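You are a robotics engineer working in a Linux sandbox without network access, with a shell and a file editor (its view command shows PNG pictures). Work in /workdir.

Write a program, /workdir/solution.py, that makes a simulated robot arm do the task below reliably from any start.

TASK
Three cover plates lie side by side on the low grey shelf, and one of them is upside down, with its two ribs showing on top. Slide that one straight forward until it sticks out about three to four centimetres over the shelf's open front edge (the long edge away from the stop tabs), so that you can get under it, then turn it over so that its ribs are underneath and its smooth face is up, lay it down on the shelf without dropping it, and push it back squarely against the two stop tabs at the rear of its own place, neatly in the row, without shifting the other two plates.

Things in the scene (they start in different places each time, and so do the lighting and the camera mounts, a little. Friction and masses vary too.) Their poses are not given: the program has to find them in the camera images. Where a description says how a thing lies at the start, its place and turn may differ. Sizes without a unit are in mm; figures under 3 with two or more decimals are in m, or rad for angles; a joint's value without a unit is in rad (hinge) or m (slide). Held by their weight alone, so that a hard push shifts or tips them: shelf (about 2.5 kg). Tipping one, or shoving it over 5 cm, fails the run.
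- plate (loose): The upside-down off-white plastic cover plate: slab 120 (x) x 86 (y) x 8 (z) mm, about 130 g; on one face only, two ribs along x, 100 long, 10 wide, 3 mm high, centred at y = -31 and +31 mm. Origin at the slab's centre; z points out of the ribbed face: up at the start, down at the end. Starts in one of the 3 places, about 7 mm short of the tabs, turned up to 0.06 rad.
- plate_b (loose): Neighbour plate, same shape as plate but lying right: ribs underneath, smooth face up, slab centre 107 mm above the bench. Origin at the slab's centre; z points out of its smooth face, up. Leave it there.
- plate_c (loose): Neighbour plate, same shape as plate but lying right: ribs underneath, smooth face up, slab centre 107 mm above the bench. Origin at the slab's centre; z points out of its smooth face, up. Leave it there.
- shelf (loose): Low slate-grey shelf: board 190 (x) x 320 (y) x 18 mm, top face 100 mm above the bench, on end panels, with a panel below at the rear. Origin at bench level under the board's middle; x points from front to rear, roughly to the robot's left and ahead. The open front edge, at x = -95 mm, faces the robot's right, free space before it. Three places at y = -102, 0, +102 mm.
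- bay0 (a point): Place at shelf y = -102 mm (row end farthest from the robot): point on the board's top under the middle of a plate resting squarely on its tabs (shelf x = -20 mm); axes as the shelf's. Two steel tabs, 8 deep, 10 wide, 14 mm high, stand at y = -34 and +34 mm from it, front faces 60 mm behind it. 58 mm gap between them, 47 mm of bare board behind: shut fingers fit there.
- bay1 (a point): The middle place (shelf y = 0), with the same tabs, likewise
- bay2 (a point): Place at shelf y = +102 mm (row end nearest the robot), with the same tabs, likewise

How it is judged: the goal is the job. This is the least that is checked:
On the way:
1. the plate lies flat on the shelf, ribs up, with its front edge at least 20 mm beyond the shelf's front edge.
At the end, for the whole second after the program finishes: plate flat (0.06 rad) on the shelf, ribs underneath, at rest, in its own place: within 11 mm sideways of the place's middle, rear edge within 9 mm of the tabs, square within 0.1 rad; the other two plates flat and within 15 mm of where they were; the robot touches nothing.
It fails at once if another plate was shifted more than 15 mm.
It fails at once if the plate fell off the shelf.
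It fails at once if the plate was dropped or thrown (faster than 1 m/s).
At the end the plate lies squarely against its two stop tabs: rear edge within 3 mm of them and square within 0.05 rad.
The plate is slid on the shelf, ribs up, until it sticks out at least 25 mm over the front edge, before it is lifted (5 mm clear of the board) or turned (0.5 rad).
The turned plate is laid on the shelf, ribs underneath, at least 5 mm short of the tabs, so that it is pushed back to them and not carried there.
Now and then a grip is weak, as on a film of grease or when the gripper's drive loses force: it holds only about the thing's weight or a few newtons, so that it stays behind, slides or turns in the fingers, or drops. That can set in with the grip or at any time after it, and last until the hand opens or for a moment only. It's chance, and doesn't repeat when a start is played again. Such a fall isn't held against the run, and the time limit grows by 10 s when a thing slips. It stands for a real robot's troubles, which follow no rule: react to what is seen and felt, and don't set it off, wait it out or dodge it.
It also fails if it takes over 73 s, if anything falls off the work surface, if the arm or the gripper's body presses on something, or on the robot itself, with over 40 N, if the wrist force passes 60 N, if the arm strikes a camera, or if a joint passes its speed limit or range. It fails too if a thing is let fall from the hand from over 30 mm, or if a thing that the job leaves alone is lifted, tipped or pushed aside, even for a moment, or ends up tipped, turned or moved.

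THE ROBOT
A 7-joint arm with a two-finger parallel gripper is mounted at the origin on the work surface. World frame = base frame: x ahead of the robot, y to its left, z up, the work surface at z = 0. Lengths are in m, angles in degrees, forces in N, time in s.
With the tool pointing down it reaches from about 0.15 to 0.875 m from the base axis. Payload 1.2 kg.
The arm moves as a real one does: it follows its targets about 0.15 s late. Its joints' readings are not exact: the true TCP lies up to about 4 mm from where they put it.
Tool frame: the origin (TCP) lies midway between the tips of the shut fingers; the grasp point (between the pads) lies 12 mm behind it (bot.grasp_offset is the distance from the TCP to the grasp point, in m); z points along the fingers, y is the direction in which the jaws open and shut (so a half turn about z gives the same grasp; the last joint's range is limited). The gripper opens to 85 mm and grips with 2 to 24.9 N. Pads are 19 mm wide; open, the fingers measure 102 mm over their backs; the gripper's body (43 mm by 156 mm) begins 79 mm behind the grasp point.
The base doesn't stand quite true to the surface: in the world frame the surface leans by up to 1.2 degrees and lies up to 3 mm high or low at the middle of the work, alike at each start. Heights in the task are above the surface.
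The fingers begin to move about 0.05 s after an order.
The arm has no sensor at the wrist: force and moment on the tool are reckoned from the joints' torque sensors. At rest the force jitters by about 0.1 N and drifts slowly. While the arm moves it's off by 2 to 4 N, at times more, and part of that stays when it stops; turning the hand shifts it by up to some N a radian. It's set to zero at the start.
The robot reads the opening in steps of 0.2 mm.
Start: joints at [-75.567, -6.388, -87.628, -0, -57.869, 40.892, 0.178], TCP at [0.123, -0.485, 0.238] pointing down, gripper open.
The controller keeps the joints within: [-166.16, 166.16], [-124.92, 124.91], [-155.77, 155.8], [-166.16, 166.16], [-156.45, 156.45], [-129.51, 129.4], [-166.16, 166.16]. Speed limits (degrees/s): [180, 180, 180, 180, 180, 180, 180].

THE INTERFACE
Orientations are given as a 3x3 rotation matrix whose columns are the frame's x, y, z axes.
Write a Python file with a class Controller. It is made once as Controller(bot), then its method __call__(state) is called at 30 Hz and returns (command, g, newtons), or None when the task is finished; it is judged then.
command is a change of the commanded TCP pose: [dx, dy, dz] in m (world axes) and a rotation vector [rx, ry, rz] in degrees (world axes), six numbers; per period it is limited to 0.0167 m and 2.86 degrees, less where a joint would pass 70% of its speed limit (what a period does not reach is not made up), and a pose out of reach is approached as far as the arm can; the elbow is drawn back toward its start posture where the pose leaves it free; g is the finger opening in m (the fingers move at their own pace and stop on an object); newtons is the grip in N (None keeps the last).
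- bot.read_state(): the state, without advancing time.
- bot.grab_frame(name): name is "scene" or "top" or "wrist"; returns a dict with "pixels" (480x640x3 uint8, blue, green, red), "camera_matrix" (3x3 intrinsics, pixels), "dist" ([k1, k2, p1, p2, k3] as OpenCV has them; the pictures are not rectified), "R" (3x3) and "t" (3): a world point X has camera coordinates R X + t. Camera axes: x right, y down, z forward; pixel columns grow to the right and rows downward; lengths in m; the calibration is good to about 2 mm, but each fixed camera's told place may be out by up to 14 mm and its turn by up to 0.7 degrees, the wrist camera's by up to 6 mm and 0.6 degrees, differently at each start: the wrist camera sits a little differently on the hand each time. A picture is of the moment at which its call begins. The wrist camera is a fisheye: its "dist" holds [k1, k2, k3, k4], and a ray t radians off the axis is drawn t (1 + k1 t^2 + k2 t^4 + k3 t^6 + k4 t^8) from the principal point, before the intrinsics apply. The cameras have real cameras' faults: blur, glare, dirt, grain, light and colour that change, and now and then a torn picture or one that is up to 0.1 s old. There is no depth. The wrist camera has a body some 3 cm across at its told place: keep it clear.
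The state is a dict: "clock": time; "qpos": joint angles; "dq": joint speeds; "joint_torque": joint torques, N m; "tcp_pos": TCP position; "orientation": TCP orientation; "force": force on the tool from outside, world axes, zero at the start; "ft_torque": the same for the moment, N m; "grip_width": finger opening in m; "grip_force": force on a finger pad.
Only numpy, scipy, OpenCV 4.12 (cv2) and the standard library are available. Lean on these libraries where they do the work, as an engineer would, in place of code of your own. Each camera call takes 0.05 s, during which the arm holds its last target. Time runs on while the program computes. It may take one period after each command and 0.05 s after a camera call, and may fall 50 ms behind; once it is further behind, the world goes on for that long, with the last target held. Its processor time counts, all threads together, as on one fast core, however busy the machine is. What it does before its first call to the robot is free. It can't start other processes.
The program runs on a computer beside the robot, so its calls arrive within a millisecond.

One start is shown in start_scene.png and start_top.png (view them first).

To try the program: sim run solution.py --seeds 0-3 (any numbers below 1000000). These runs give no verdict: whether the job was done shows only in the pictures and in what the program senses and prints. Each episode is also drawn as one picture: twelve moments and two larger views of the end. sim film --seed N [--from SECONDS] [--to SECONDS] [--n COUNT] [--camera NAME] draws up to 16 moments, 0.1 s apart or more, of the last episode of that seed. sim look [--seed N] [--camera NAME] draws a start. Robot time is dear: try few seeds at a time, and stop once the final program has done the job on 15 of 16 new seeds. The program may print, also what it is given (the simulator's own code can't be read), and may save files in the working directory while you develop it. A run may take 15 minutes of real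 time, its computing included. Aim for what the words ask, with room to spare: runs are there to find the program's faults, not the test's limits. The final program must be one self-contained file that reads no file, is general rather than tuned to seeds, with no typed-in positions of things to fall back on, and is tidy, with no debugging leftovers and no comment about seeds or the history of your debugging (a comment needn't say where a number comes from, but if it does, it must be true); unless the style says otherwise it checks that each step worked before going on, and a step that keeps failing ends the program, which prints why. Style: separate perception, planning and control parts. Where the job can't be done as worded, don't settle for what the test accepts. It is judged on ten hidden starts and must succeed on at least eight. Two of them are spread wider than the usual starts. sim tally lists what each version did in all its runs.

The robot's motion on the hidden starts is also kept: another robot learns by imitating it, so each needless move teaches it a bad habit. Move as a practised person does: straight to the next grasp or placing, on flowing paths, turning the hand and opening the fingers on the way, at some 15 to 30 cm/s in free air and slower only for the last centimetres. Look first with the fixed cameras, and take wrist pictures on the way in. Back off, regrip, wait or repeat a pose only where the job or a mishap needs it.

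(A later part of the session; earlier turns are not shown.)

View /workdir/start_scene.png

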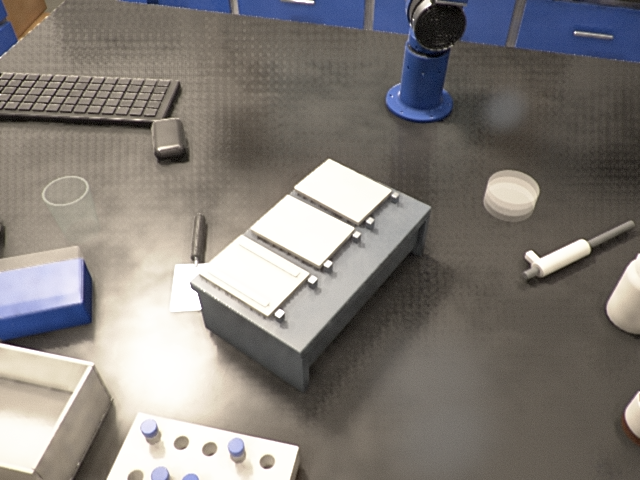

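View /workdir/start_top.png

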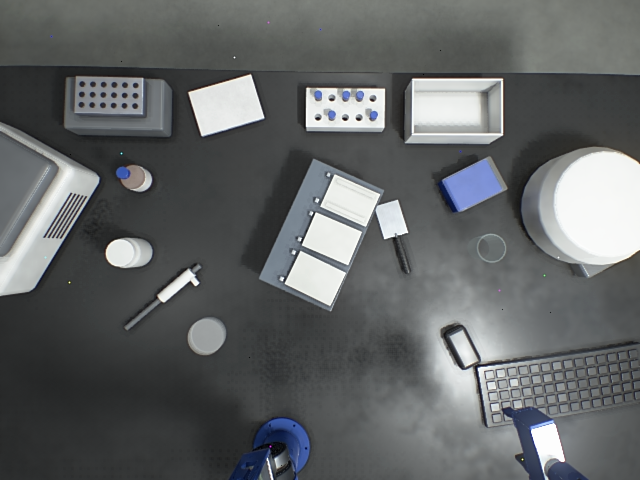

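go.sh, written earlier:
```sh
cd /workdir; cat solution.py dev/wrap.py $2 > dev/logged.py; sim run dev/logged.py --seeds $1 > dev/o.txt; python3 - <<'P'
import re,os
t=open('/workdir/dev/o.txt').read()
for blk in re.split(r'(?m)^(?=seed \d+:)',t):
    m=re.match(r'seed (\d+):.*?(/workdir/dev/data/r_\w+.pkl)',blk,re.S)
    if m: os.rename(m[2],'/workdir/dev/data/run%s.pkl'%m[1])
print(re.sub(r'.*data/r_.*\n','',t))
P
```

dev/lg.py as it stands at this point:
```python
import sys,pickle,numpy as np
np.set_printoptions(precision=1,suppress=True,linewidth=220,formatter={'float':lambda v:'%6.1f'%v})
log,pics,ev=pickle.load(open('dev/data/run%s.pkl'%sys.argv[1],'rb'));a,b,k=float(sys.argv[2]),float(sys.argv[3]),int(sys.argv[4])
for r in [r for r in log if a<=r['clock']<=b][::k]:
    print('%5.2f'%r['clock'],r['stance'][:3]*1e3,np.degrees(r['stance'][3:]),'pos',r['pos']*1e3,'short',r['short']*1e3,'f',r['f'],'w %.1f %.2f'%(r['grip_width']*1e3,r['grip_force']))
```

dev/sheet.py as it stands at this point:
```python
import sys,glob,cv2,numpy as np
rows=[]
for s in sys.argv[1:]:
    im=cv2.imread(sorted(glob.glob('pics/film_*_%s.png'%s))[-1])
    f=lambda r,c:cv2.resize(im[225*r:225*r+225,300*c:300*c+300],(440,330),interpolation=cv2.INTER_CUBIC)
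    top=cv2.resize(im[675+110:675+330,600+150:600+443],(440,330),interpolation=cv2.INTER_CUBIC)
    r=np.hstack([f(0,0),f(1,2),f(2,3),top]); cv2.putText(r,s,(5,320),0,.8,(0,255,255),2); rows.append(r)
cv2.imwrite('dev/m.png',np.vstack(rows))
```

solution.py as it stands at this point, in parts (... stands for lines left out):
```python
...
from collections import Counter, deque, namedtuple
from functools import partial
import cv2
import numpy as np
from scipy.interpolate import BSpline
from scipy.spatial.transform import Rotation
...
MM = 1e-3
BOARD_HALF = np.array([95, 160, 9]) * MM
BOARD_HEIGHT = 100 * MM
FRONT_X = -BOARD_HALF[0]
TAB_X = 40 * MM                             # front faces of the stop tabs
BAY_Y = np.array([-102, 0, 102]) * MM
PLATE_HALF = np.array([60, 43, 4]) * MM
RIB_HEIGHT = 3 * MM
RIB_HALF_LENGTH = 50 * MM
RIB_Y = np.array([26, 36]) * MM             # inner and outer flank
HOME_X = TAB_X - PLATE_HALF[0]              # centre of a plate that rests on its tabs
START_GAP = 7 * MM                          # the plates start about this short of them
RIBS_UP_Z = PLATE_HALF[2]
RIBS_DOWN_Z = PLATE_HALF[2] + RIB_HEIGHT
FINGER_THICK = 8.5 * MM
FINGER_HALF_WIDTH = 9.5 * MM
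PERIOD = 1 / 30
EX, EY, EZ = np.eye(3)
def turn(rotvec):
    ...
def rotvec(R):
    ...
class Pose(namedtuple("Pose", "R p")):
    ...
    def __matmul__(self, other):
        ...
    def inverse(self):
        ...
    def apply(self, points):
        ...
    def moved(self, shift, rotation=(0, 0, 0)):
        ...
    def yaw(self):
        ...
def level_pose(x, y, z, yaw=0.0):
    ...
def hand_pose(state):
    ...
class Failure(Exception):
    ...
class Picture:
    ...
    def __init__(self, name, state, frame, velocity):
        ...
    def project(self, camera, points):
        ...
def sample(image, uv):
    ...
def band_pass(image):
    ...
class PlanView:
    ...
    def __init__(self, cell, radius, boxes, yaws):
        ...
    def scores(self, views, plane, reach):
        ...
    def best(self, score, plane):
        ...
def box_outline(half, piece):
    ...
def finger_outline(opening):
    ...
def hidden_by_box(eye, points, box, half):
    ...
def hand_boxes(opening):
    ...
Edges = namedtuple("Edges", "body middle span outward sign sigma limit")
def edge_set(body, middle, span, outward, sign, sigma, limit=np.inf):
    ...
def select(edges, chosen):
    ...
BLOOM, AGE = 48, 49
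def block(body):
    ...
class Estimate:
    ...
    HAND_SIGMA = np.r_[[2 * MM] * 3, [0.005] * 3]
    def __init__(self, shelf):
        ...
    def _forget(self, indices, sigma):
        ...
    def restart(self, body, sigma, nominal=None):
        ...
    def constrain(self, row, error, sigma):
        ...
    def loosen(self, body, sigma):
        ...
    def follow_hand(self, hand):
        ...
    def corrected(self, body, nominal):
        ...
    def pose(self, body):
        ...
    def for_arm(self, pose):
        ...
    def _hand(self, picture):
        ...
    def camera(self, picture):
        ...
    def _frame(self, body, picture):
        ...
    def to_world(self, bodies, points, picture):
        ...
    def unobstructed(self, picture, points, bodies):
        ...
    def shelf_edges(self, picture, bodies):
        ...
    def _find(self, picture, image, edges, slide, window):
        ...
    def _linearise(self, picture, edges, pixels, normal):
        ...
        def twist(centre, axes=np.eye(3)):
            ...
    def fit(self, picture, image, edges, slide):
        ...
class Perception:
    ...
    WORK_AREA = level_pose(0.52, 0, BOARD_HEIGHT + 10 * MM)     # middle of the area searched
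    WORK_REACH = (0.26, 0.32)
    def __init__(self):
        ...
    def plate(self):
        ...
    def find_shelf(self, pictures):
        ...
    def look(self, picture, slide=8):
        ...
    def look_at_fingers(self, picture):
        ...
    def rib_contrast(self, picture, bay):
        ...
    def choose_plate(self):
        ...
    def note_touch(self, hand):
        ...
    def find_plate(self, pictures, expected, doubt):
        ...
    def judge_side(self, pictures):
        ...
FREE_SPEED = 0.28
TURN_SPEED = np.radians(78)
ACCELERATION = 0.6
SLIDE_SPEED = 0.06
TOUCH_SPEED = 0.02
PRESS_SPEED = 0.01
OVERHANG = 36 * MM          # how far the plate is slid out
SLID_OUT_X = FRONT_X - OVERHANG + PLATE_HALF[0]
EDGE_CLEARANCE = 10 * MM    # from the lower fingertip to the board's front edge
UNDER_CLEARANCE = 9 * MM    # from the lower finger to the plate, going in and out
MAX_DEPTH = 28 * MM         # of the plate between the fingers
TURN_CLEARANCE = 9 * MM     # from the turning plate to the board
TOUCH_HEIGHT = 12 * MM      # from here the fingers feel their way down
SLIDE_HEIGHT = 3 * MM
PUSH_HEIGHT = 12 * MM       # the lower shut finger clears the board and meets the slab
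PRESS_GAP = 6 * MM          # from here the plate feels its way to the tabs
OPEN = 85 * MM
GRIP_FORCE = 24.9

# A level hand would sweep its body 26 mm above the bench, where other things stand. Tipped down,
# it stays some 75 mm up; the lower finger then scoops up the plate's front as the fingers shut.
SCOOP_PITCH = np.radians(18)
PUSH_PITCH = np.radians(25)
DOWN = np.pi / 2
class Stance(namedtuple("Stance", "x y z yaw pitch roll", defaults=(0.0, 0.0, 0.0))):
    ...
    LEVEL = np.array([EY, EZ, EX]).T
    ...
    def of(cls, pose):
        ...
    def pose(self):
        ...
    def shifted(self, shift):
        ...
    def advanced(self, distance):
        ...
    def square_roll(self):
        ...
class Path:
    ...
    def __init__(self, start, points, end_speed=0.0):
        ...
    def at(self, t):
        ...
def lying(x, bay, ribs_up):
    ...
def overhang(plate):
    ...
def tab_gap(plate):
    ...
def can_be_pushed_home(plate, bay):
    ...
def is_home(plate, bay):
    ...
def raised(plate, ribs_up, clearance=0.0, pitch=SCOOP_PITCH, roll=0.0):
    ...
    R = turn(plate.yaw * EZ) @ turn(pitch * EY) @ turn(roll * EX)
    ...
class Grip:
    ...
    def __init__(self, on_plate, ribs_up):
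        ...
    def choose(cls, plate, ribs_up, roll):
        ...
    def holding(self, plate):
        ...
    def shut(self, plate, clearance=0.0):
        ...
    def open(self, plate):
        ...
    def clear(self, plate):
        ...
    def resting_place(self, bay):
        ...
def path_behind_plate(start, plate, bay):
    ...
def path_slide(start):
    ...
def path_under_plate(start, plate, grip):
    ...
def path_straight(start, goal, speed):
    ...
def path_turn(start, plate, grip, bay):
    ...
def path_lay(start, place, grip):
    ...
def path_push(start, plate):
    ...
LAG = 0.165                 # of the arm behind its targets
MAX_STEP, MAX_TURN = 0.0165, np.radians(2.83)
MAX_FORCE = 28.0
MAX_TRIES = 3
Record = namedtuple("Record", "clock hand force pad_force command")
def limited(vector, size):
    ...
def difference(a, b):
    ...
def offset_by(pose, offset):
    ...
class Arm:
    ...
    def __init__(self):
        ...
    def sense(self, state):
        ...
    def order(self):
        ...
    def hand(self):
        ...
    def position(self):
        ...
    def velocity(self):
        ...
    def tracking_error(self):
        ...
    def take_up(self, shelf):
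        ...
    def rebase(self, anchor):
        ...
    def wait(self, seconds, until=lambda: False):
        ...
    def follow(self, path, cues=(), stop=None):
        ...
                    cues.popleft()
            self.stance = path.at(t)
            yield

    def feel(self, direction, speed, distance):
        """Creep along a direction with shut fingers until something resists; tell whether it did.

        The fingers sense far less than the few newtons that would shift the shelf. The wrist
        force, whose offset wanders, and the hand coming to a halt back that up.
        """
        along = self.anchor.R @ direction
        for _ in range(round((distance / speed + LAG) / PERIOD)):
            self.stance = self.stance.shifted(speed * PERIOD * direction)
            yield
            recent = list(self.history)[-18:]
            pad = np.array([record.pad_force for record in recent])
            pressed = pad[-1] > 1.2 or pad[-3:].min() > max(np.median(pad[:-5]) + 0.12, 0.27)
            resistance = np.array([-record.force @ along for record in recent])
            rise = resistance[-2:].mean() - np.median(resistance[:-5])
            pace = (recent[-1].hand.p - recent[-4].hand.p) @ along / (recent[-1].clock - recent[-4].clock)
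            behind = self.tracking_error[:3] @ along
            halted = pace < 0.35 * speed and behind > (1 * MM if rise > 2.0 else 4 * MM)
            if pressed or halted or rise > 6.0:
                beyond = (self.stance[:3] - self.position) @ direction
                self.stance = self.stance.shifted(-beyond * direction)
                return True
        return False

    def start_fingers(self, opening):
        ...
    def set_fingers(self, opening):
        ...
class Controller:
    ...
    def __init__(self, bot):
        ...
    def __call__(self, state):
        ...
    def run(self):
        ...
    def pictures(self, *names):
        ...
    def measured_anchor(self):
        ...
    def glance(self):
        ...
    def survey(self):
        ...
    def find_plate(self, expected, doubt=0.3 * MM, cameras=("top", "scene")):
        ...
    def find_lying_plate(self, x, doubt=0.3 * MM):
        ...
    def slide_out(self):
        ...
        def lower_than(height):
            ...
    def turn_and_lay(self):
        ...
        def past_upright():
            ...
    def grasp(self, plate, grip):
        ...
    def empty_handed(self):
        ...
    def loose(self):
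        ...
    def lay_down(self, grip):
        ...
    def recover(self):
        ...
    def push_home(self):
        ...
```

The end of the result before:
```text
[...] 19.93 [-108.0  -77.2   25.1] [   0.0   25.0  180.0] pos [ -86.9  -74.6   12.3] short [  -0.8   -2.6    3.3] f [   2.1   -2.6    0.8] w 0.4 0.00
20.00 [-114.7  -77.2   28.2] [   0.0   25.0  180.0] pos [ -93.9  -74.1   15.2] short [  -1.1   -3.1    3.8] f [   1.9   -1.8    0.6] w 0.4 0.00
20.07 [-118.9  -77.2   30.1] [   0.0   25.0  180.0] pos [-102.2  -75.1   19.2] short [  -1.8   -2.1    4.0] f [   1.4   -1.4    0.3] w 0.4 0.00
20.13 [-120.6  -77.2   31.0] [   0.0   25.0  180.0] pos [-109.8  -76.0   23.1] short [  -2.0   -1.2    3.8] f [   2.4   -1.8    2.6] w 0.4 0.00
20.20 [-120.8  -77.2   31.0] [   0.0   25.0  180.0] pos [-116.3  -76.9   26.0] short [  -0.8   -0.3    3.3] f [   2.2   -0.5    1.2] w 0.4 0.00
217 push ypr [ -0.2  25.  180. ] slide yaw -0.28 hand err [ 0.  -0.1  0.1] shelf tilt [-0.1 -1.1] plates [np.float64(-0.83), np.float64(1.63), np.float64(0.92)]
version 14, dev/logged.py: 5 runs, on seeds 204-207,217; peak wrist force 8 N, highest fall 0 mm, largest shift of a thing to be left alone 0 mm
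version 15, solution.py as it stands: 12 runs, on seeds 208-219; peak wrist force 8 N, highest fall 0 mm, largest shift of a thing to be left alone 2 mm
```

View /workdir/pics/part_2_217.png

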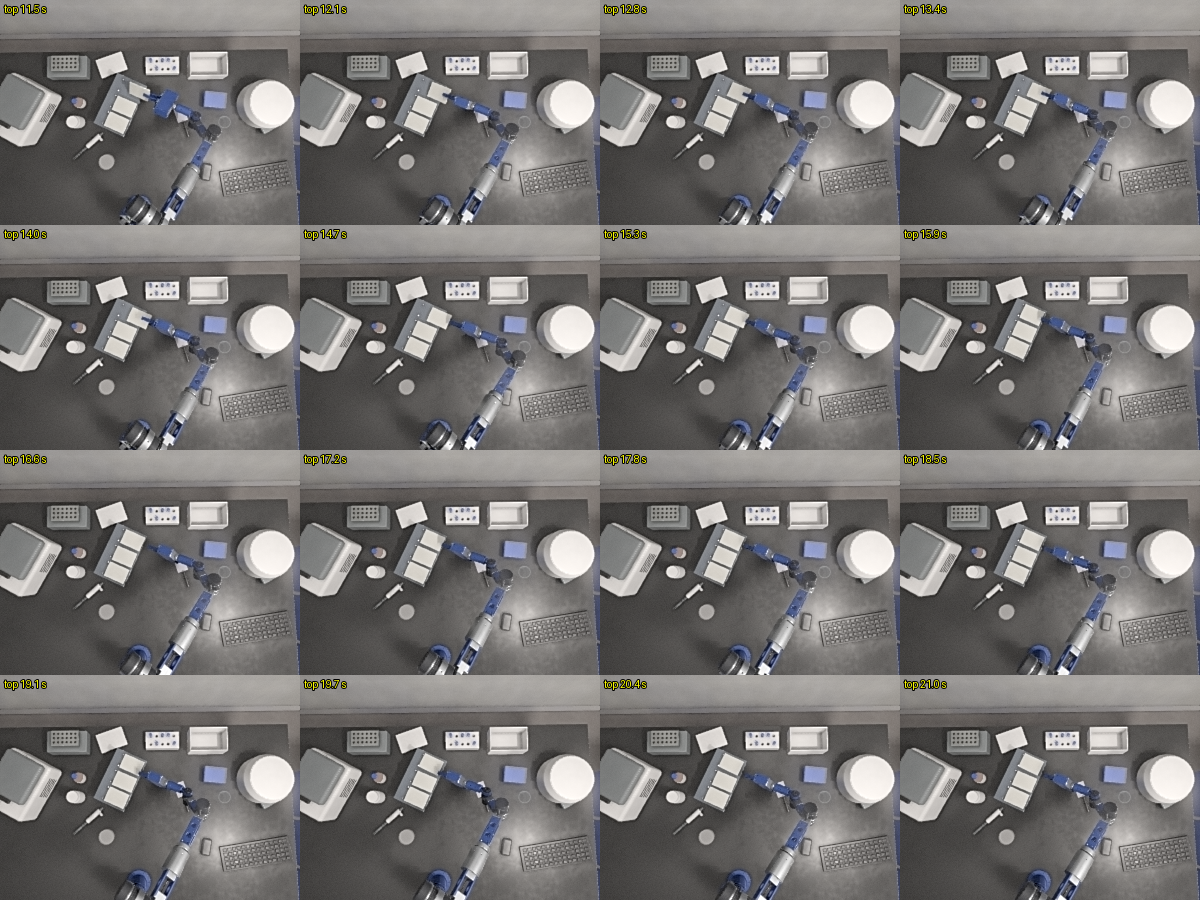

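```bash
cd /workdir && cat > dev/pad.py <<'E'
import sys,pickle,numpy as np
for s in sys.argv[1:]:
    log,_,_=pickle.load(open('dev/data/run%s.pkl'%s,'rb'))
    st=np.array([r['stance'] for r in log]); d=np.diff(st,axis=0)*30
    for name,m,ax in(('down',abs(d[:,2]+.02)<1e-6,2),('push',abs(d[:,0]-.01)<1e-6,0)):
        idx=np.where(m)[0]
        for g in np.split(idx,np.where(np.diff(idx)>1)[0]+1):
            if not len(g): continue
            e=g[-1]+2
            print(s,name,'n=%2d'%len(g),'at %.1f z %.1f'%(log[e]['pos'][ax]*1e3,log[e]['pos'][2]*1e3),' '.join('%.2f'%r['grip_force'] for r in log[e-13:e+1]),'|',' '.join('%.2f'%r['grip_force'] for r in log[e+1:e+6]))
E
python3 dev/pad.py 200 201 202 203 204 205 206 207 217 109 6 8 3 1 113 | sort -k2,2 -s
cat > dev/diff.py <<'E'
import sys,glob,cv2,numpy as np
out=[]
for s in sys.argv[1:]:
    im=cv2.imread(sorted(glob.glob('pics/film_*_%s.png'%s))[0]).astype(np.float32)
    a,b=im[:225,:300],im[450:675,900:1200]
    d=np.clip(128+3*(b-a),0,255).astype(np.uint8); d=cv2.resize(d,None,fx=1.6,fy=1.6,interpolation=cv2.INTER_CUBIC); cv2.putText(d,s,(5,350),0,.8,(0,255,255),2); out.append(d)
cv2.imwrite('dev/m.png',np.vstack([np.hstack(out[i:i+4]) for i in range(0,len(out),4)]))
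E
python3 dev/diff.py $(seq 208 219)
```

View /workdir/dev/m.png

```text
200 down n=18 at 0.0 z 0.0 0.00 0.00 0.00 0.00 0.00 0.00 0.00 0.00 0.00 0.00 0.00 0.00 0.00 2.82 | 2.77 1.81 1.47 1.15 1.23
201 down n=21 at 0.0 z 0.0 0.00 0.00 0.00 0.00 0.00 0.00 0.00 0.00 0.00 0.00 0.00 0.00 0.73 2.21 | 3.43 3.62 3.45 3.37 2.51
202 down n=20 at 0.0 z 0.0 0.00 0.00 0.00 0.00 0.00 0.00 0.00 0.00 0.00 0.00 0.00 0.02 0.93 1.84 | 2.99 3.38 3.35 3.29 2.10
203 down n=15 at 0.0 z 0.0 0.00 0.00 0.00 0.00 0.00 0.00 0.00 0.00 0.00 0.00 0.00 0.00 0.00 1.51 | 1.53 2.06 3.73 2.99 2.14
204 down n=20 at -0.0 z -0.0 0.00 0.00 0.00 0.00 0.00 0.00 0.00 0.00 0.00 0.00 0.00 0.02 0.94 2.35 | 3.74 3.89 3.71 3.52 1.83
205 down n=22 at 0.0 z 0.0 0.00 0.00 0.00 0.00 0.00 0.00 0.00 0.00 0.00 0.00 0.00 0.07 1.11 2.56 | 3.74 3.94 3.79 3.62 2.11
206 down n=20 at 0.0 z 0.0 0.00 0.00 0.00 0.00 0.00 0.00 0.00 0.00 0.00 0.00 0.00 0.00 0.56 1.93 | 3.22 3.47 3.33 3.31 1.91
207 down n=21 at 0.0 z 0.0 0.00 0.00 0.00 0.00 0.00 0.00 0.00 0.00 0.00 0.00 0.00 0.00 0.02 1.81 | 3.65 3.40 3.12 3.08 1.72
217 down n=22 at 0.0 z 0.0 0.00 0.00 0.00 0.00 0.00 0.00 0.00 0.00 0.00 0.00 0.00 0.00 0.06 1.73 | 3.93 3.91 3.85 3.84 2.97
109 down n=19 at -0.0 z -0.0 0.00 0.00 0.00 0.00 0.00 0.00 0.00 0.00 0.00 0.00 0.00 0.00 0.00 3.38 | 2.40 1.94 1.76 1.39 1.41
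6 down n=21 at 0.0 z 0.0 0.00 0.00 0.00 0.00 0.00 0.00 0.00 0.00 0.00 0.00 0.00 0.00 0.00 1.95 | 3.11 2.82 3.10 2.91 2.50
8 down n=20 at 0.0 z 0.0 0.00 0.00 0.00 0.00 0.00 0.00 0.00 0.00 0.00 0.00 0.00 0.00 0.00 2.44 | 0.82 1.29 1.27 1.29 1.45
3 down n=21 at 0.0 z 0.0 0.00 0.00 0.00 0.00 0.00 0.00 0.00 0.00 0.00 0.00 0.00 0.00 0.73 2.91 | 3.94 3.93 3.81 3.62 1.85
1 down n=21 at 0.0 z 0.0 0.00 0.00 0.00 0.00 0.00 0.00 0.00 0.00 0.00 0.00 0.00 0.00 0.64 2.84 | 3.57 3.57 3.46 3.42 2.50
113 down n=16 at 0.0 z 0.0 0.00 0.00 0.00 0.00 0.00 0.00 0.00 0.00 0.00 0.00 0.00 0.00 0.00 2.96 | 3.12 1.56 1.22 1.45 1.52
200 push n=21 at -80.5 z 11.7 0.15 0.15 0.15 0.15 0.15 0.15 0.15 0.15 0.15 0.15 0.15 0.68 0.70 0.45 | 0.45 0.38 0.40 0.36 0.31
201 push n=24 at -79.6 z 11.6 0.17 0.17 0.17 0.17 0.17 0.17 0.17 0.17 0.18 0.18 0.18 0.70 0.57 0.35 | 0.44 0.36 0.41 0.34 0.28
202 push n=18 at -81.6 z 11.5 0.18 0.18 0.18 0.18 0.19 0.19 0.19 0.19 0.19 0.19 0.19 0.79 0.61 0.35 | 0.41 0.35 0.42 0.36 0.30
203 push n=29 at -78.4 z 10.9 0.24 0.24 0.23 0.23 0.23 0.22 0.22 0.22 0.22 0.22 0.21 0.80 0.62 0.77 | 0.78 0.47 0.20 0.22 0.09
204 push n=30 at -77.9 z 11.6 0.19 0.19 0.19 0.19 0.19 0.19 0.19 0.19 0.19 0.19 0.19 0.83 0.56 0.38 | 0.55 0.41 0.11 0.49 0.10
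205 push n=32 at -78.0 z 11.6 0.23 0.23 0.23 0.23 0.23 0.23 0.23 0.23 0.42 0.70 0.27 0.55 0.53 0.50 | 0.43 0.15 0.13 0.32 0.08
206 push n=27 at -78.7 z 11.5 0.14 0.14 0.14 0.14 0.14 0.14 0.14 0.14 0.14 0.14 0.14 0.66 0.75 0.47 | 0.50 0.36 0.33 0.37 0.13
207 push n=28 at -78.5 z 11.7 0.14 0.14 0.14 0.14 0.14 0.14 0.14 0.14 0.14 0.14 0.14 0.75 0.55 0.35 | 0.40 0.27 0.39 0.27 0.11
217 push n= 1 at -88.4 z 10.4 0.44 0.46 0.52 0.52 0.54 0.56 0.59 0.60 0.65 0.67 0.69 0.70 0.72 0.74 | 0.76 0.72 0.60 0.57 0.41
217 push n= 2 at -87.2 z 10.1 0.00 0.00 0.00 0.00 0.00 0.00 0.00 0.00 0.00 0.00 0.24 0.34 0.36 0.44 | 0.54 0.51 0.24 0.11 0.00
217 push n=23 at -80.0 z 10.1 0.16 0.17 0.18 0.18 0.19 0.19 0.20 0.20 0.19 0.19 0.20 0.36 0.35 0.82 | 0.46 0.36 0.41 0.31 0.04
109 push n=25 at -79.2 z 11.5 0.11 0.11 0.11 0.10 0.10 0.10 0.10 0.10 0.10 0.10 0.10 0.55 0.54 0.50 | 0.32 0.29 0.40 0.33 0.18
6 push n=21 at -81.0 z 11.7 0.11 0.12 0.12 0.12 0.12 0.12 0.12 0.12 0.12 0.12 0.13 0.71 0.46 0.33 | 0.36 0.25 0.36 0.35 0.22
8 push n=35 at -78.5 z 11.8 0.19 0.19 0.19 0.70 0.72 0.30 0.35 0.36 0.37 0.39 0.38 0.40 0.46 1.95 | 2.34 2.25 1.70 0.83 0.09
3 push n=22 at -80.5 z 11.5 0.13 0.13 0.12 0.12 0.13 0.13 0.13 0.13 0.13 0.13 0.13 0.63 0.67 0.45 | 0.39 0.33 0.35 0.28 0.13
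1 push n=25 at -79.2 z 11.6 0.13 0.13 0.13 0.13 0.13 0.13 0.13 0.13 0.13 0.13 0.13 0.57 0.56 0.50 | 0.34 0.28 0.38 0.31 0.24
113 push n=21 at -80.5 z 11.7 0.11 0.11 0.11 0.11 0.11 0.11 0.11 0.11 0.11 0.11 0.11 0.51 0.50 0.54 | 0.49 0.26 0.34 0.37 0.18
```

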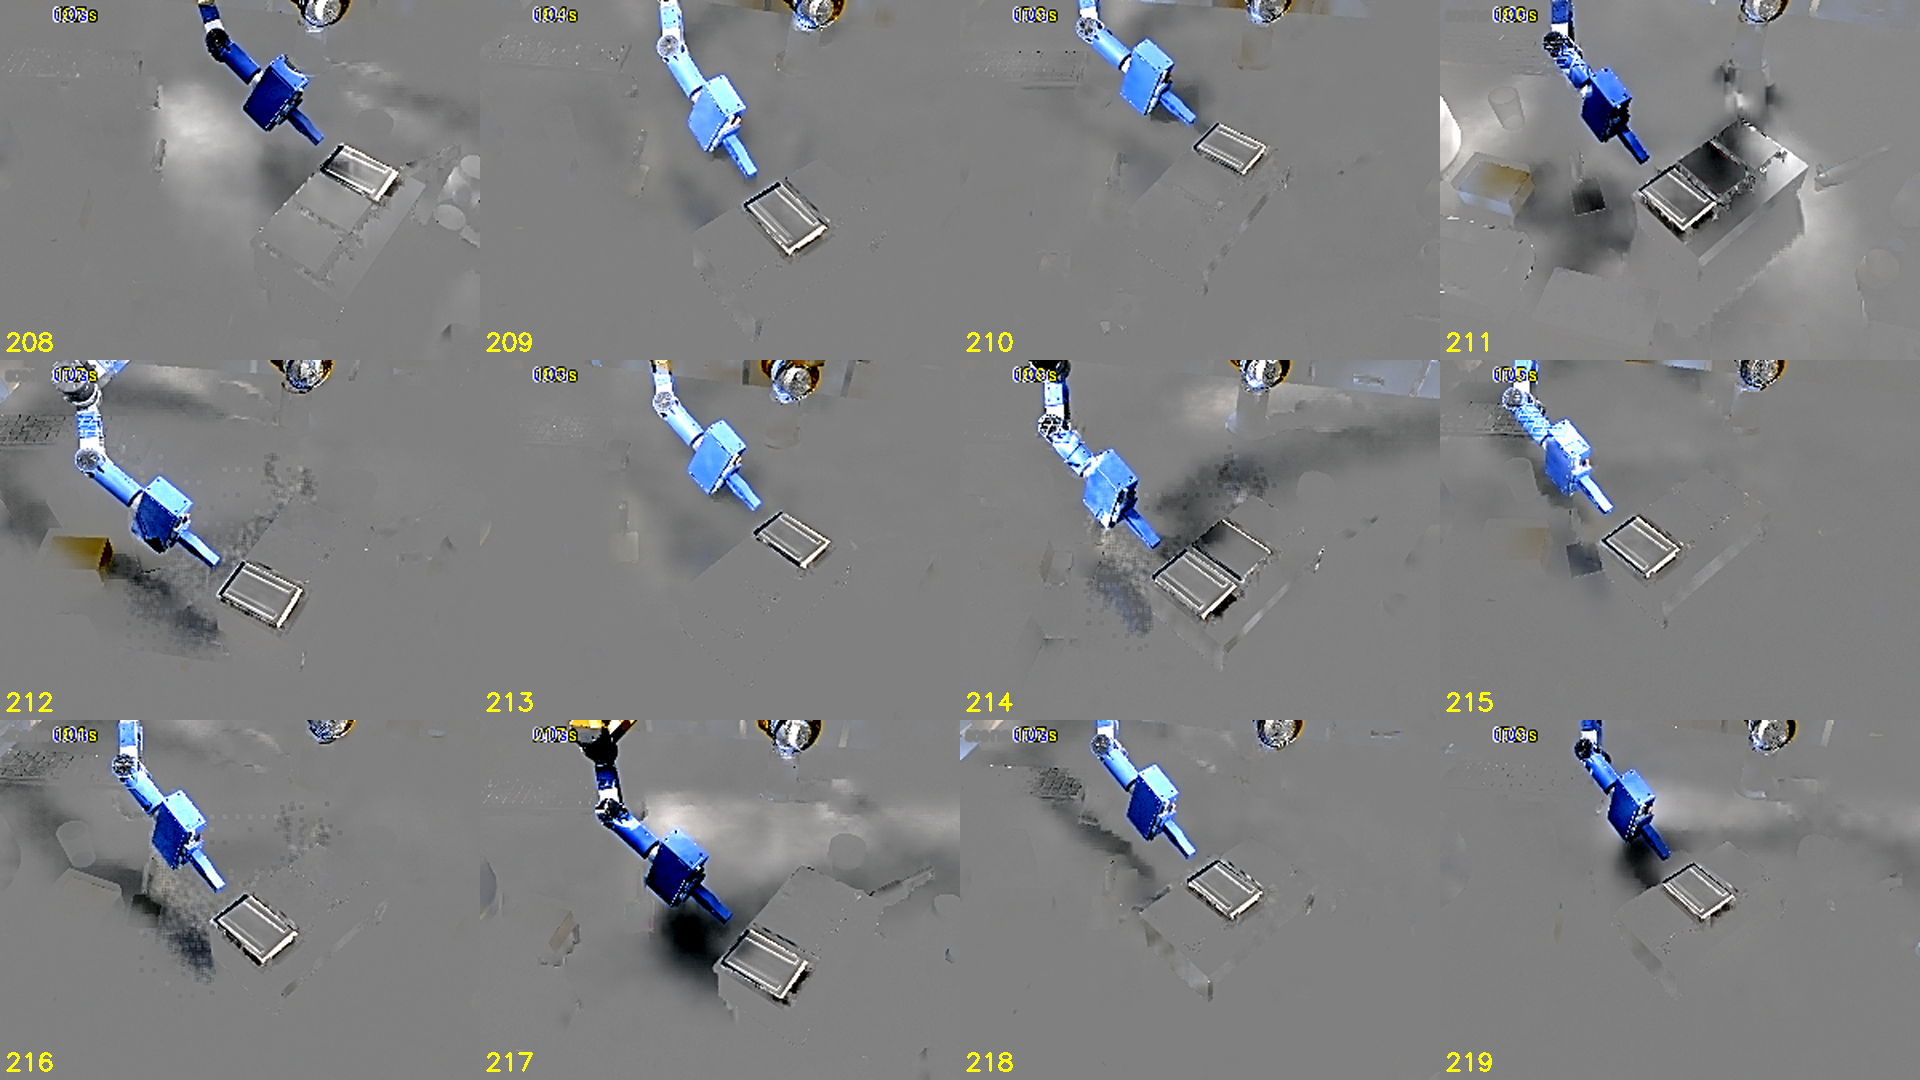

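```bash
cd /workdir && sim film --seed 214 --from 8.8 --to 13.6 --n 16 --camera scene; sim film --seed 214 --from 8.8 --to 15 --n 16 --camera top; sim film --seed 214 --from 8.8 --to 13.6 --n 16 --camera wrist; python3 - <<'E'
import cv2,glob,numpy as np
f=sorted(glob.glob('/workdir/pics/part_*_214.png'))
im=cv2.imread(f[0]); T=[cv2.resize(im[225*r+60:225*r+200,300*c+70:300*c+240],None,fx=2.6,fy=2.6,interpolation=cv2.INTER_CUBIC) for r in range(4) for c in range(4)]
cv2.imwrite('/workdir/dev/m.png',np.vstack([np.hstack(T[i:i+4]) for i in range(0,16,4)]));print(f)
E
```

View /workdir/dev/m.png

```text
picture: /workdir/pics/part_4_214.png
picture: /workdir/pics/part_5_214.png
picture: /workdir/pics/part_6_214.png
['/workdir/pics/part_4_214.png', '/workdir/pics/part_5_214.png', '/workdir/pics/part_6_214.png']
```

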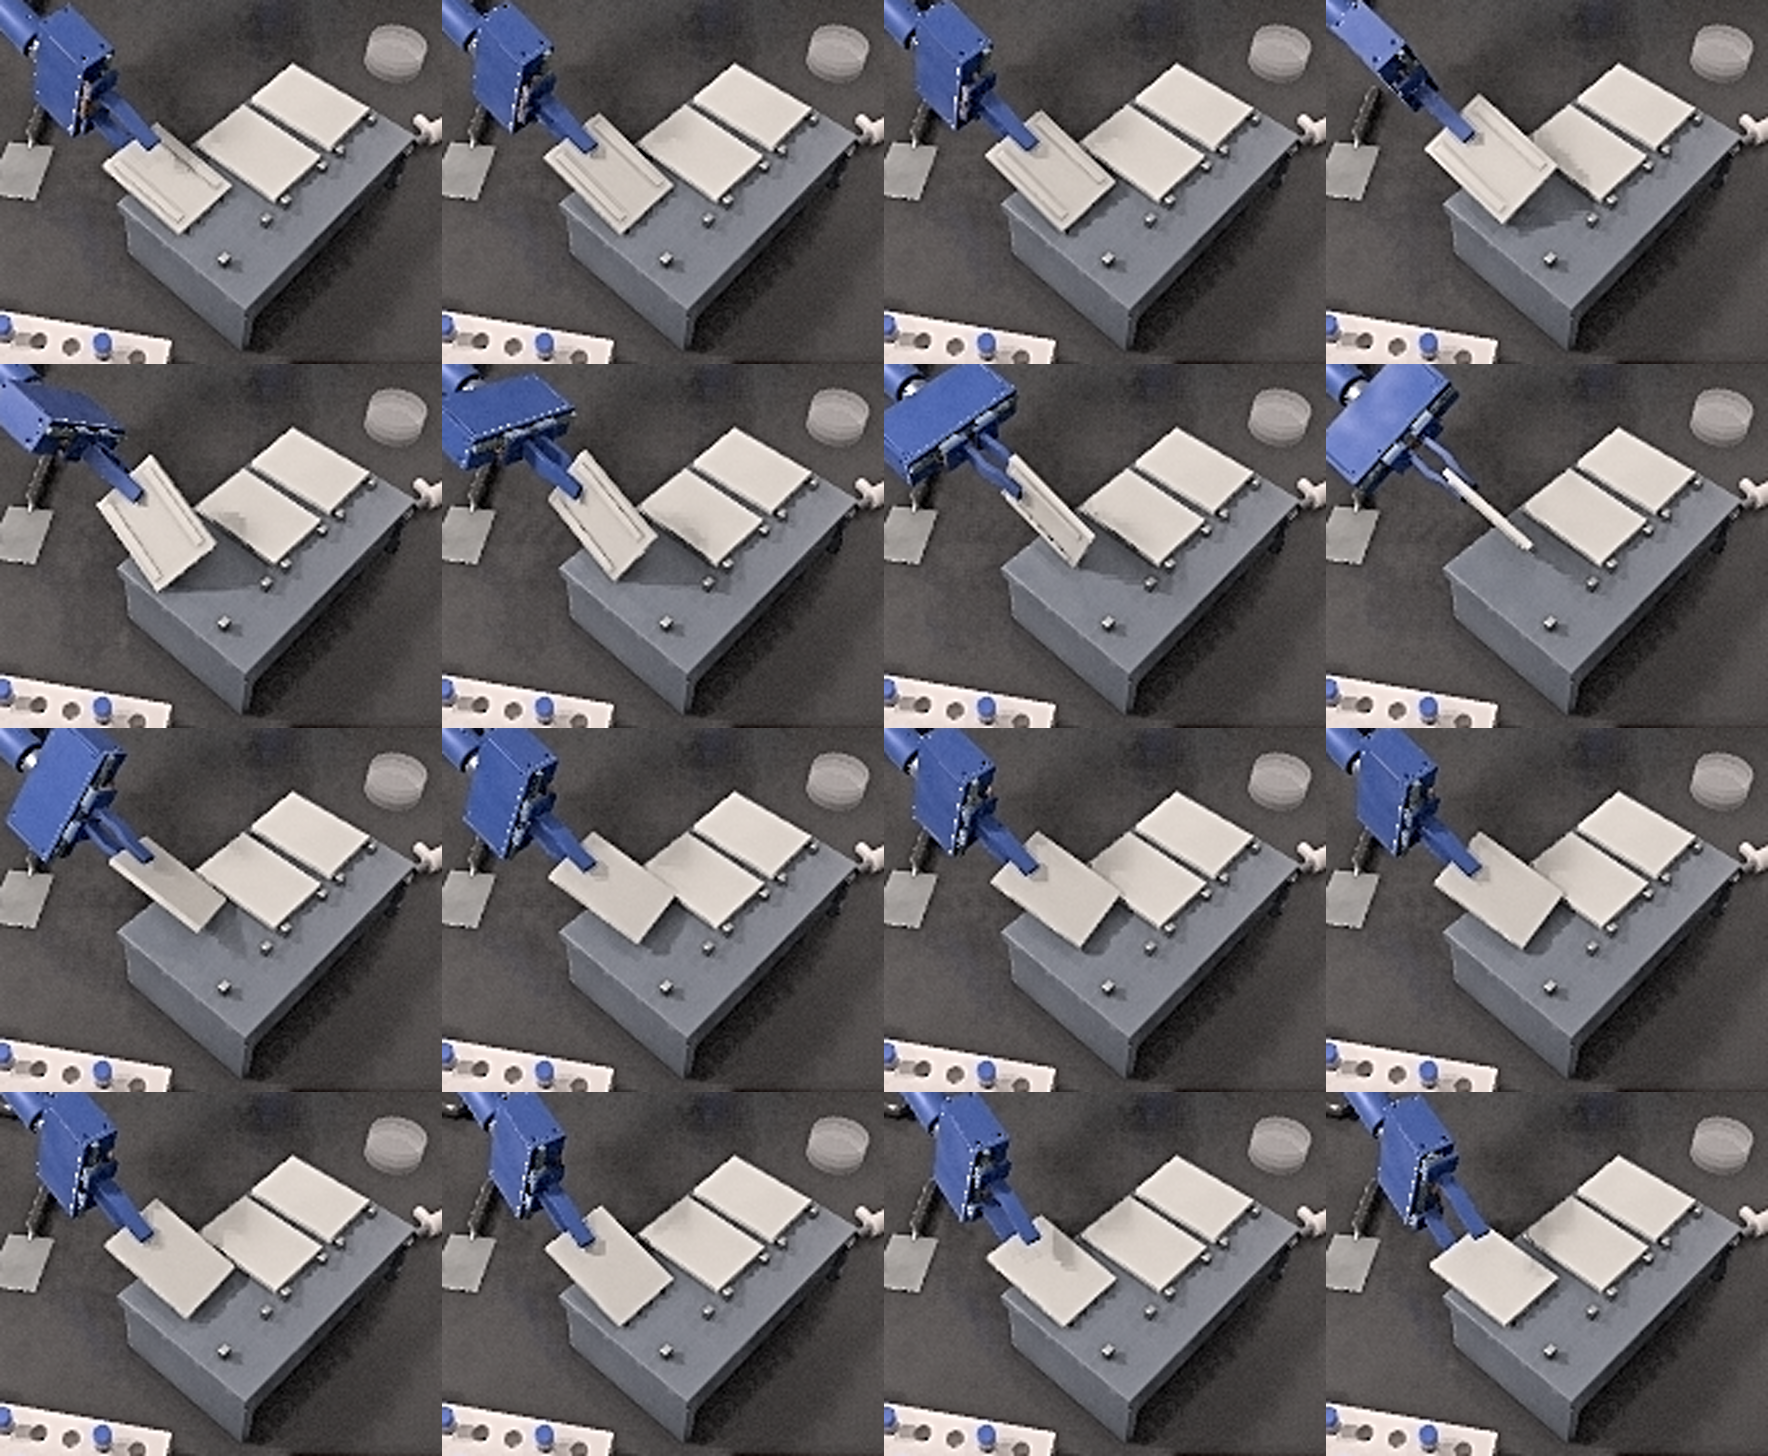

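```bash
cd /workdir && python3 - <<'E'
s=open('solution.py').read()
def rep(a,b):
    global s
    assert s.count(a)==1,a
    s=s.replace(a,b)
rep('''PUSH_HEIGHT = 12 * MM       # the lower shut finger clears the board and meets the slab
''','''PUSH_HEIGHT = 13.5 * MM     # the slab meets the lower fingertip, not the seam between the two
''')
rep('''        The fingers sense far less than the few newtons that would shift the shelf. The wrist
        force, whose offset wanders, and the hand coming to a halt back that up.
''','''        The fingers sense far less than the few newtons that would shift the shelf: a stop shows
        as a sudden and lasting rise in their force, friction as a slow one. The wrist force,
        whose offset wanders, and the hand coming to a halt back that up.
''')
rep('''        for _ in range(round((distance / speed + LAG) / PERIOD)):
''','''        for t in np.arange(0, distance / speed + LAG, PERIOD):
''')
rep('''            pressed = pad[-1] > 1.2 or pad[-3:].min() > max(np.median(pad[:-5]) + 0.12, 0.27)
''','''            sudden = t > LAG and np.diff(pad[-6:]).max() > 0.12
            lasting = pad[-3:].min() > max(np.median(pad[:-5]) + 0.12, 0.27)
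            pressed = pad[-1] > 1.2 or (sudden and lasting)
''')
open('solution.py','w').write(s)
E
bash dev/go.sh 217,220,221,222; python3 dev/pad.py 217 220 221 222
```

```text
seed 217: ran (18.75 s, 0.12 s of it while the program computed)
  peaks (forces smoothed over 0.04 s; joint_speed as a share of its limit): {'wrist_N': 7.74, 'joint_speed': 0.45}
  printed:
     0.00 shelf [606.1 108.9  99.5] 64.9 bay 0 [7.2 0.4 0. ] [-6.1 -1.8  4.   1.5] [-8.5  3.   7.1  1.5] [-7.1  1.8  7.1  0.8]
     5.38 feel True [  51.2 -103.9    2.7]
     6.58 plate True [-52.   -0.7   4.    0.4] overhang 37.0
     9.53 grasp None w 7.9 f 24.8 [ 0.4  1.4 -2.3] [ 2.8 -0.2 -1.8] [-38.9  26.6 -94.4  68.2 -52.6  40.  -33. ]
    12.53 plate True [-51.5   1.8  30.   -0.3] overhang 33.4
    14.27 plate True [-51.3  -0.5   7.    0.8] overhang 36.3
          side [-0.4, -0.5] False
    16.63 feel True [ -79.6 -102.7   11.4]
    17.20 plate True [ 0.2 -0.8  7.   0.5] overhang -15.2
    Done: the plate lies smooth face up against its tabs.
    17.20 end [ 0.2 -0.6  7.   0.5] [-8.2  3.   7.2  1.6] [-6.7  1.9  7.3  0.9] shelf [605.9  92.9 102.9]
seed 220: ran (18.39 s, 0.06 s of it while the program computed)
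  peaks (forces smoothed over 0.04 s; joint_speed as a share of its limit): {'wrist_N': 7.8, 'joint_speed': 0.46}
  printed:
     0.00 shelf [605.2  -1.3 100.6] 62.0 bay 0 [5.7 0.1 0. ] [-9.2 -1.5  4.   2.4] [-8.4 -1.2  7.   0.9] [-7.2  0.7  7.   0.8]
     5.06 feel True [  48.2 -103.6    1.7]
     6.22 plate True [-52.4   0.5   4.    0.8] overhang 37.4
     9.18 grasp None w 7.9 f 24.8 [ 0.4  1.2 -2.3] [ 0.6  1.7 -1.3] [-46.9  30.8 -88.3  65.7 -53.2  44.4 -33. ]
    12.18 plate True [-51.9  -0.8  30.7  -0. ] overhang 33.9
    13.91 plate True [-50.4   1.    7.    0.1] overhang 35.4
          side [0.6, 0.2] False
    16.27 feel True [ -79.5 -100.6   11.4]
    16.84 plate True [-0.4  0.4  7.  -0.1] overhang -14.6
    Done: the plate lies smooth face up against its tabs.
    16.84 end [-0.2  0.4  7.  -0. ] [-8.4 -1.4  7.1  0.9] [-7.3  0.4  7.1  0.8] shelf [598.7  -6.1 102.4]
seed 221: ran (18.42 s, 0.12 s of it while the program computed)
  peaks (forces smoothed over 0.04 s; joint_speed as a share of its limit): {'wrist_N': 6.66, 'joint_speed': 0.53}
  printed:
     0.00 shelf [589.4  -1.7 100.1] 51.7 bay 1 [0.  6.6 0.1] [-7.3  1.4  7.   0.9] [-7.9  2.7  4.   1.7] [-9.2 -1.2  7.  -0.5]
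     4.92 feel True [48.6  2.3  1.4]
     6.08 plate True [-51.    3.3   4.    0.8] overhang 36.0
     9.00 grasp None w 7.9 f 24.9 [ 0.1  0.6 -1.3] [ 2.8  1.4 -2.1] [ -54.4    7.5 -118.2   66.4  -57.6   35.1  -38.4]
    12.00 plate True [-53.7  -2.   32.3  -0.2] overhang 35.7
    13.73 plate True [-51.9   1.5   7.    0.1] overhang 36.9
          side [-0.2, 0.0] False
    16.30 feel True [-77.8   1.6  13.1]
    16.87 plate True [-0.5  1.2  7.   0.4] overhang -14.5
    Done: the plate lies smooth face up against its tabs.
    16.87 end [-7.1  1.5  7.3  0.9] [-0.5  1.2  7.   0.4] [-9.3 -1.1  7.1 -0.6] shelf [588.   -1.  101.6]
seed 222: ran (18.06 s, 0.06 s of it while the program computed)
  peaks (forces smoothed over 0.04 s; joint_speed as a share of its limit): {'wrist_N': 3.05, 'joint_speed': 0.46}
  printed:
     0.00 shelf [592.5 -52.2  99. ] 69.2 bay 1 [0.2 6.3 0. ] [-8.3  0.5  7.   0.5] [-7.1 -1.4  4.   0.3] [-8.7  0.2  7.  -1.2]
     4.59 feel True [48.9 -1.5  2.5]
     5.79 plate True [-51.   -2.3   4.    1. ] overhang 36.0
     8.71 grasp None w 7.9 f 24.9 [ 0.4  0.2 -1.1] [-1.6 -0.1  0.1] [-51.5  27.9 -91.1  59.  -57.4  48.8 -38. ]
    11.71 plate True [-53.5  -2.8  32.6  -0.8] overhang 35.5
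    13.47 plate True [-51.6   1.9   7.    1.1] overhang 36.6
          side [0.2, 0.1] False
    15.94 feel True [-79.2   1.   13.2]
    16.51 plate True [-0.7  1.   6.9  0.1] overhang -14.3
    Done: the plate lies smooth face up against its tabs.
    16.51 end [-8.   0.2  7.3  0.4] [-0.7  1.1  6.9  0.1] [-8.7 -0.1  7.1 -1.5] shelf [590.5 -51.8 100.4]
seed 217 drawn, picture: /workdir/pics/film_58_217.png
seed 220 drawn, picture: /workdir/pics/film_58_220.png
seed 221 drawn, picture: /workdir/pics/film_58_221.png
seed 222 drawn, picture: /workdir/pics/film_58_222.png
4 run

217 down n=22 at 0.0 z 0.0 0.00 0.00 0.00 0.00 0.00 0.00 0.00 0.00 0.00 0.00 0.00 0.00 0.15 2.66 | 4.16 3.77 3.92 3.97 2.93
217 push n=25 at -79.6 z 11.4 0.16 0.16 0.16 0.16 0.16 0.16 0.16 0.16 0.16 0.16 0.16 0.81 0.67 0.45 | 0.50 0.39 0.44 0.35 0.33
220 down n=23 at 0.0 z 0.0 0.00 0.00 0.00 0.00 0.00 0.00 0.00 0.00 0.00 0.00 0.00 0.00 0.89 4.92 | 3.88 3.58 4.04 3.98 3.53
220 push n=26 at -79.5 z 11.4 0.11 0.11 0.11 0.11 0.11 0.11 0.11 0.11 0.10 0.10 0.10 0.81 0.41 0.40 | 0.42 0.36 0.42 0.34 0.32
221 down n=22 at 0.0 z 0.0 0.00 0.00 0.00 0.00 0.00 0.00 0.00 0.00 0.00 0.00 0.00 0.02 0.82 1.76 | 3.19 3.54 3.41 3.31 2.16
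221 push n=31 at -77.8 z 13.1 0.13 0.13 0.13 0.13 0.13 0.13 0.13 0.13 0.13 0.13 0.16 0.72 0.58 0.47 | 0.48 0.34 0.34 0.33 0.10
222 down n=18 at 0.0 z 0.0 0.00 0.00 0.00 0.00 0.00 0.00 0.00 0.00 0.00 0.00 0.00 0.00 0.00 2.36 | 2.92 1.88 1.54 1.28 1.40
222 push n=28 at -79.2 z 13.2 0.21 0.21 0.21 0.21 0.21 0.21 0.21 0.21 0.22 0.92 0.29 0.41 0.38 0.41 | 0.39 0.19 0.19 0.59 0.19
```

```bash
cd /workdir && sed -i 's/np.diff(pad\[-6:\]).max()/np.diff(pad[-10:]).max()/' solution.py && grep -n "sudden" solution.py && sim run solution.py --seeds 223-226 | grep -v drawn; sim tally | tail -1
```

```text
926:        as a sudden and lasting rise in their force, friction as a slow one. The wrist force,
935:            sudden = t > LAG and np.diff(pad[-10:]).max() > 0.12
937:            pressed = pad[-1] > 1.2 or (sudden and lasting)
seed 223: ran (17.72 s, 0.07 s of it while the program computed)
  peaks (forces smoothed over 0.04 s; joint_speed as a share of its limit): {'wrist_N': 6.93, 'joint_speed': 0.48}
  printed:
    Done: the plate lies smooth face up against its tabs.
seed 224: ran (18.18 s, 0.2 s of it while the program computed)
  peaks (forces smoothed over 0.04 s; joint_speed as a share of its limit): {'wrist_N': 2.96, 'joint_speed': 0.57}
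  printed:
    Done: the plate lies smooth face up against its tabs.
seed 225: ran (17.56 s, 0.11 s of it while the program computed)
  peaks (forces smoothed over 0.04 s; joint_speed as a share of its limit): {'wrist_N': 3.11, 'joint_speed': 0.46}
  printed:
    Done: the plate lies smooth face up against its tabs.
seed 226: ran (18.13 s, 0.05 s of it while the program computed)
  peaks (forces smoothed over 0.04 s; joint_speed as a share of its limit): {'wrist_N': 6.43, 'joint_speed': 0.51}
  printed:
    Done: the plate lies smooth face up against its tabs.
4 run
version 17, solution.py as it stands: 4 runs, on seeds 223-226; peak wrist force 7 N, highest fall 0 mm, largest shift of a thing to be left alone 0 mm
```

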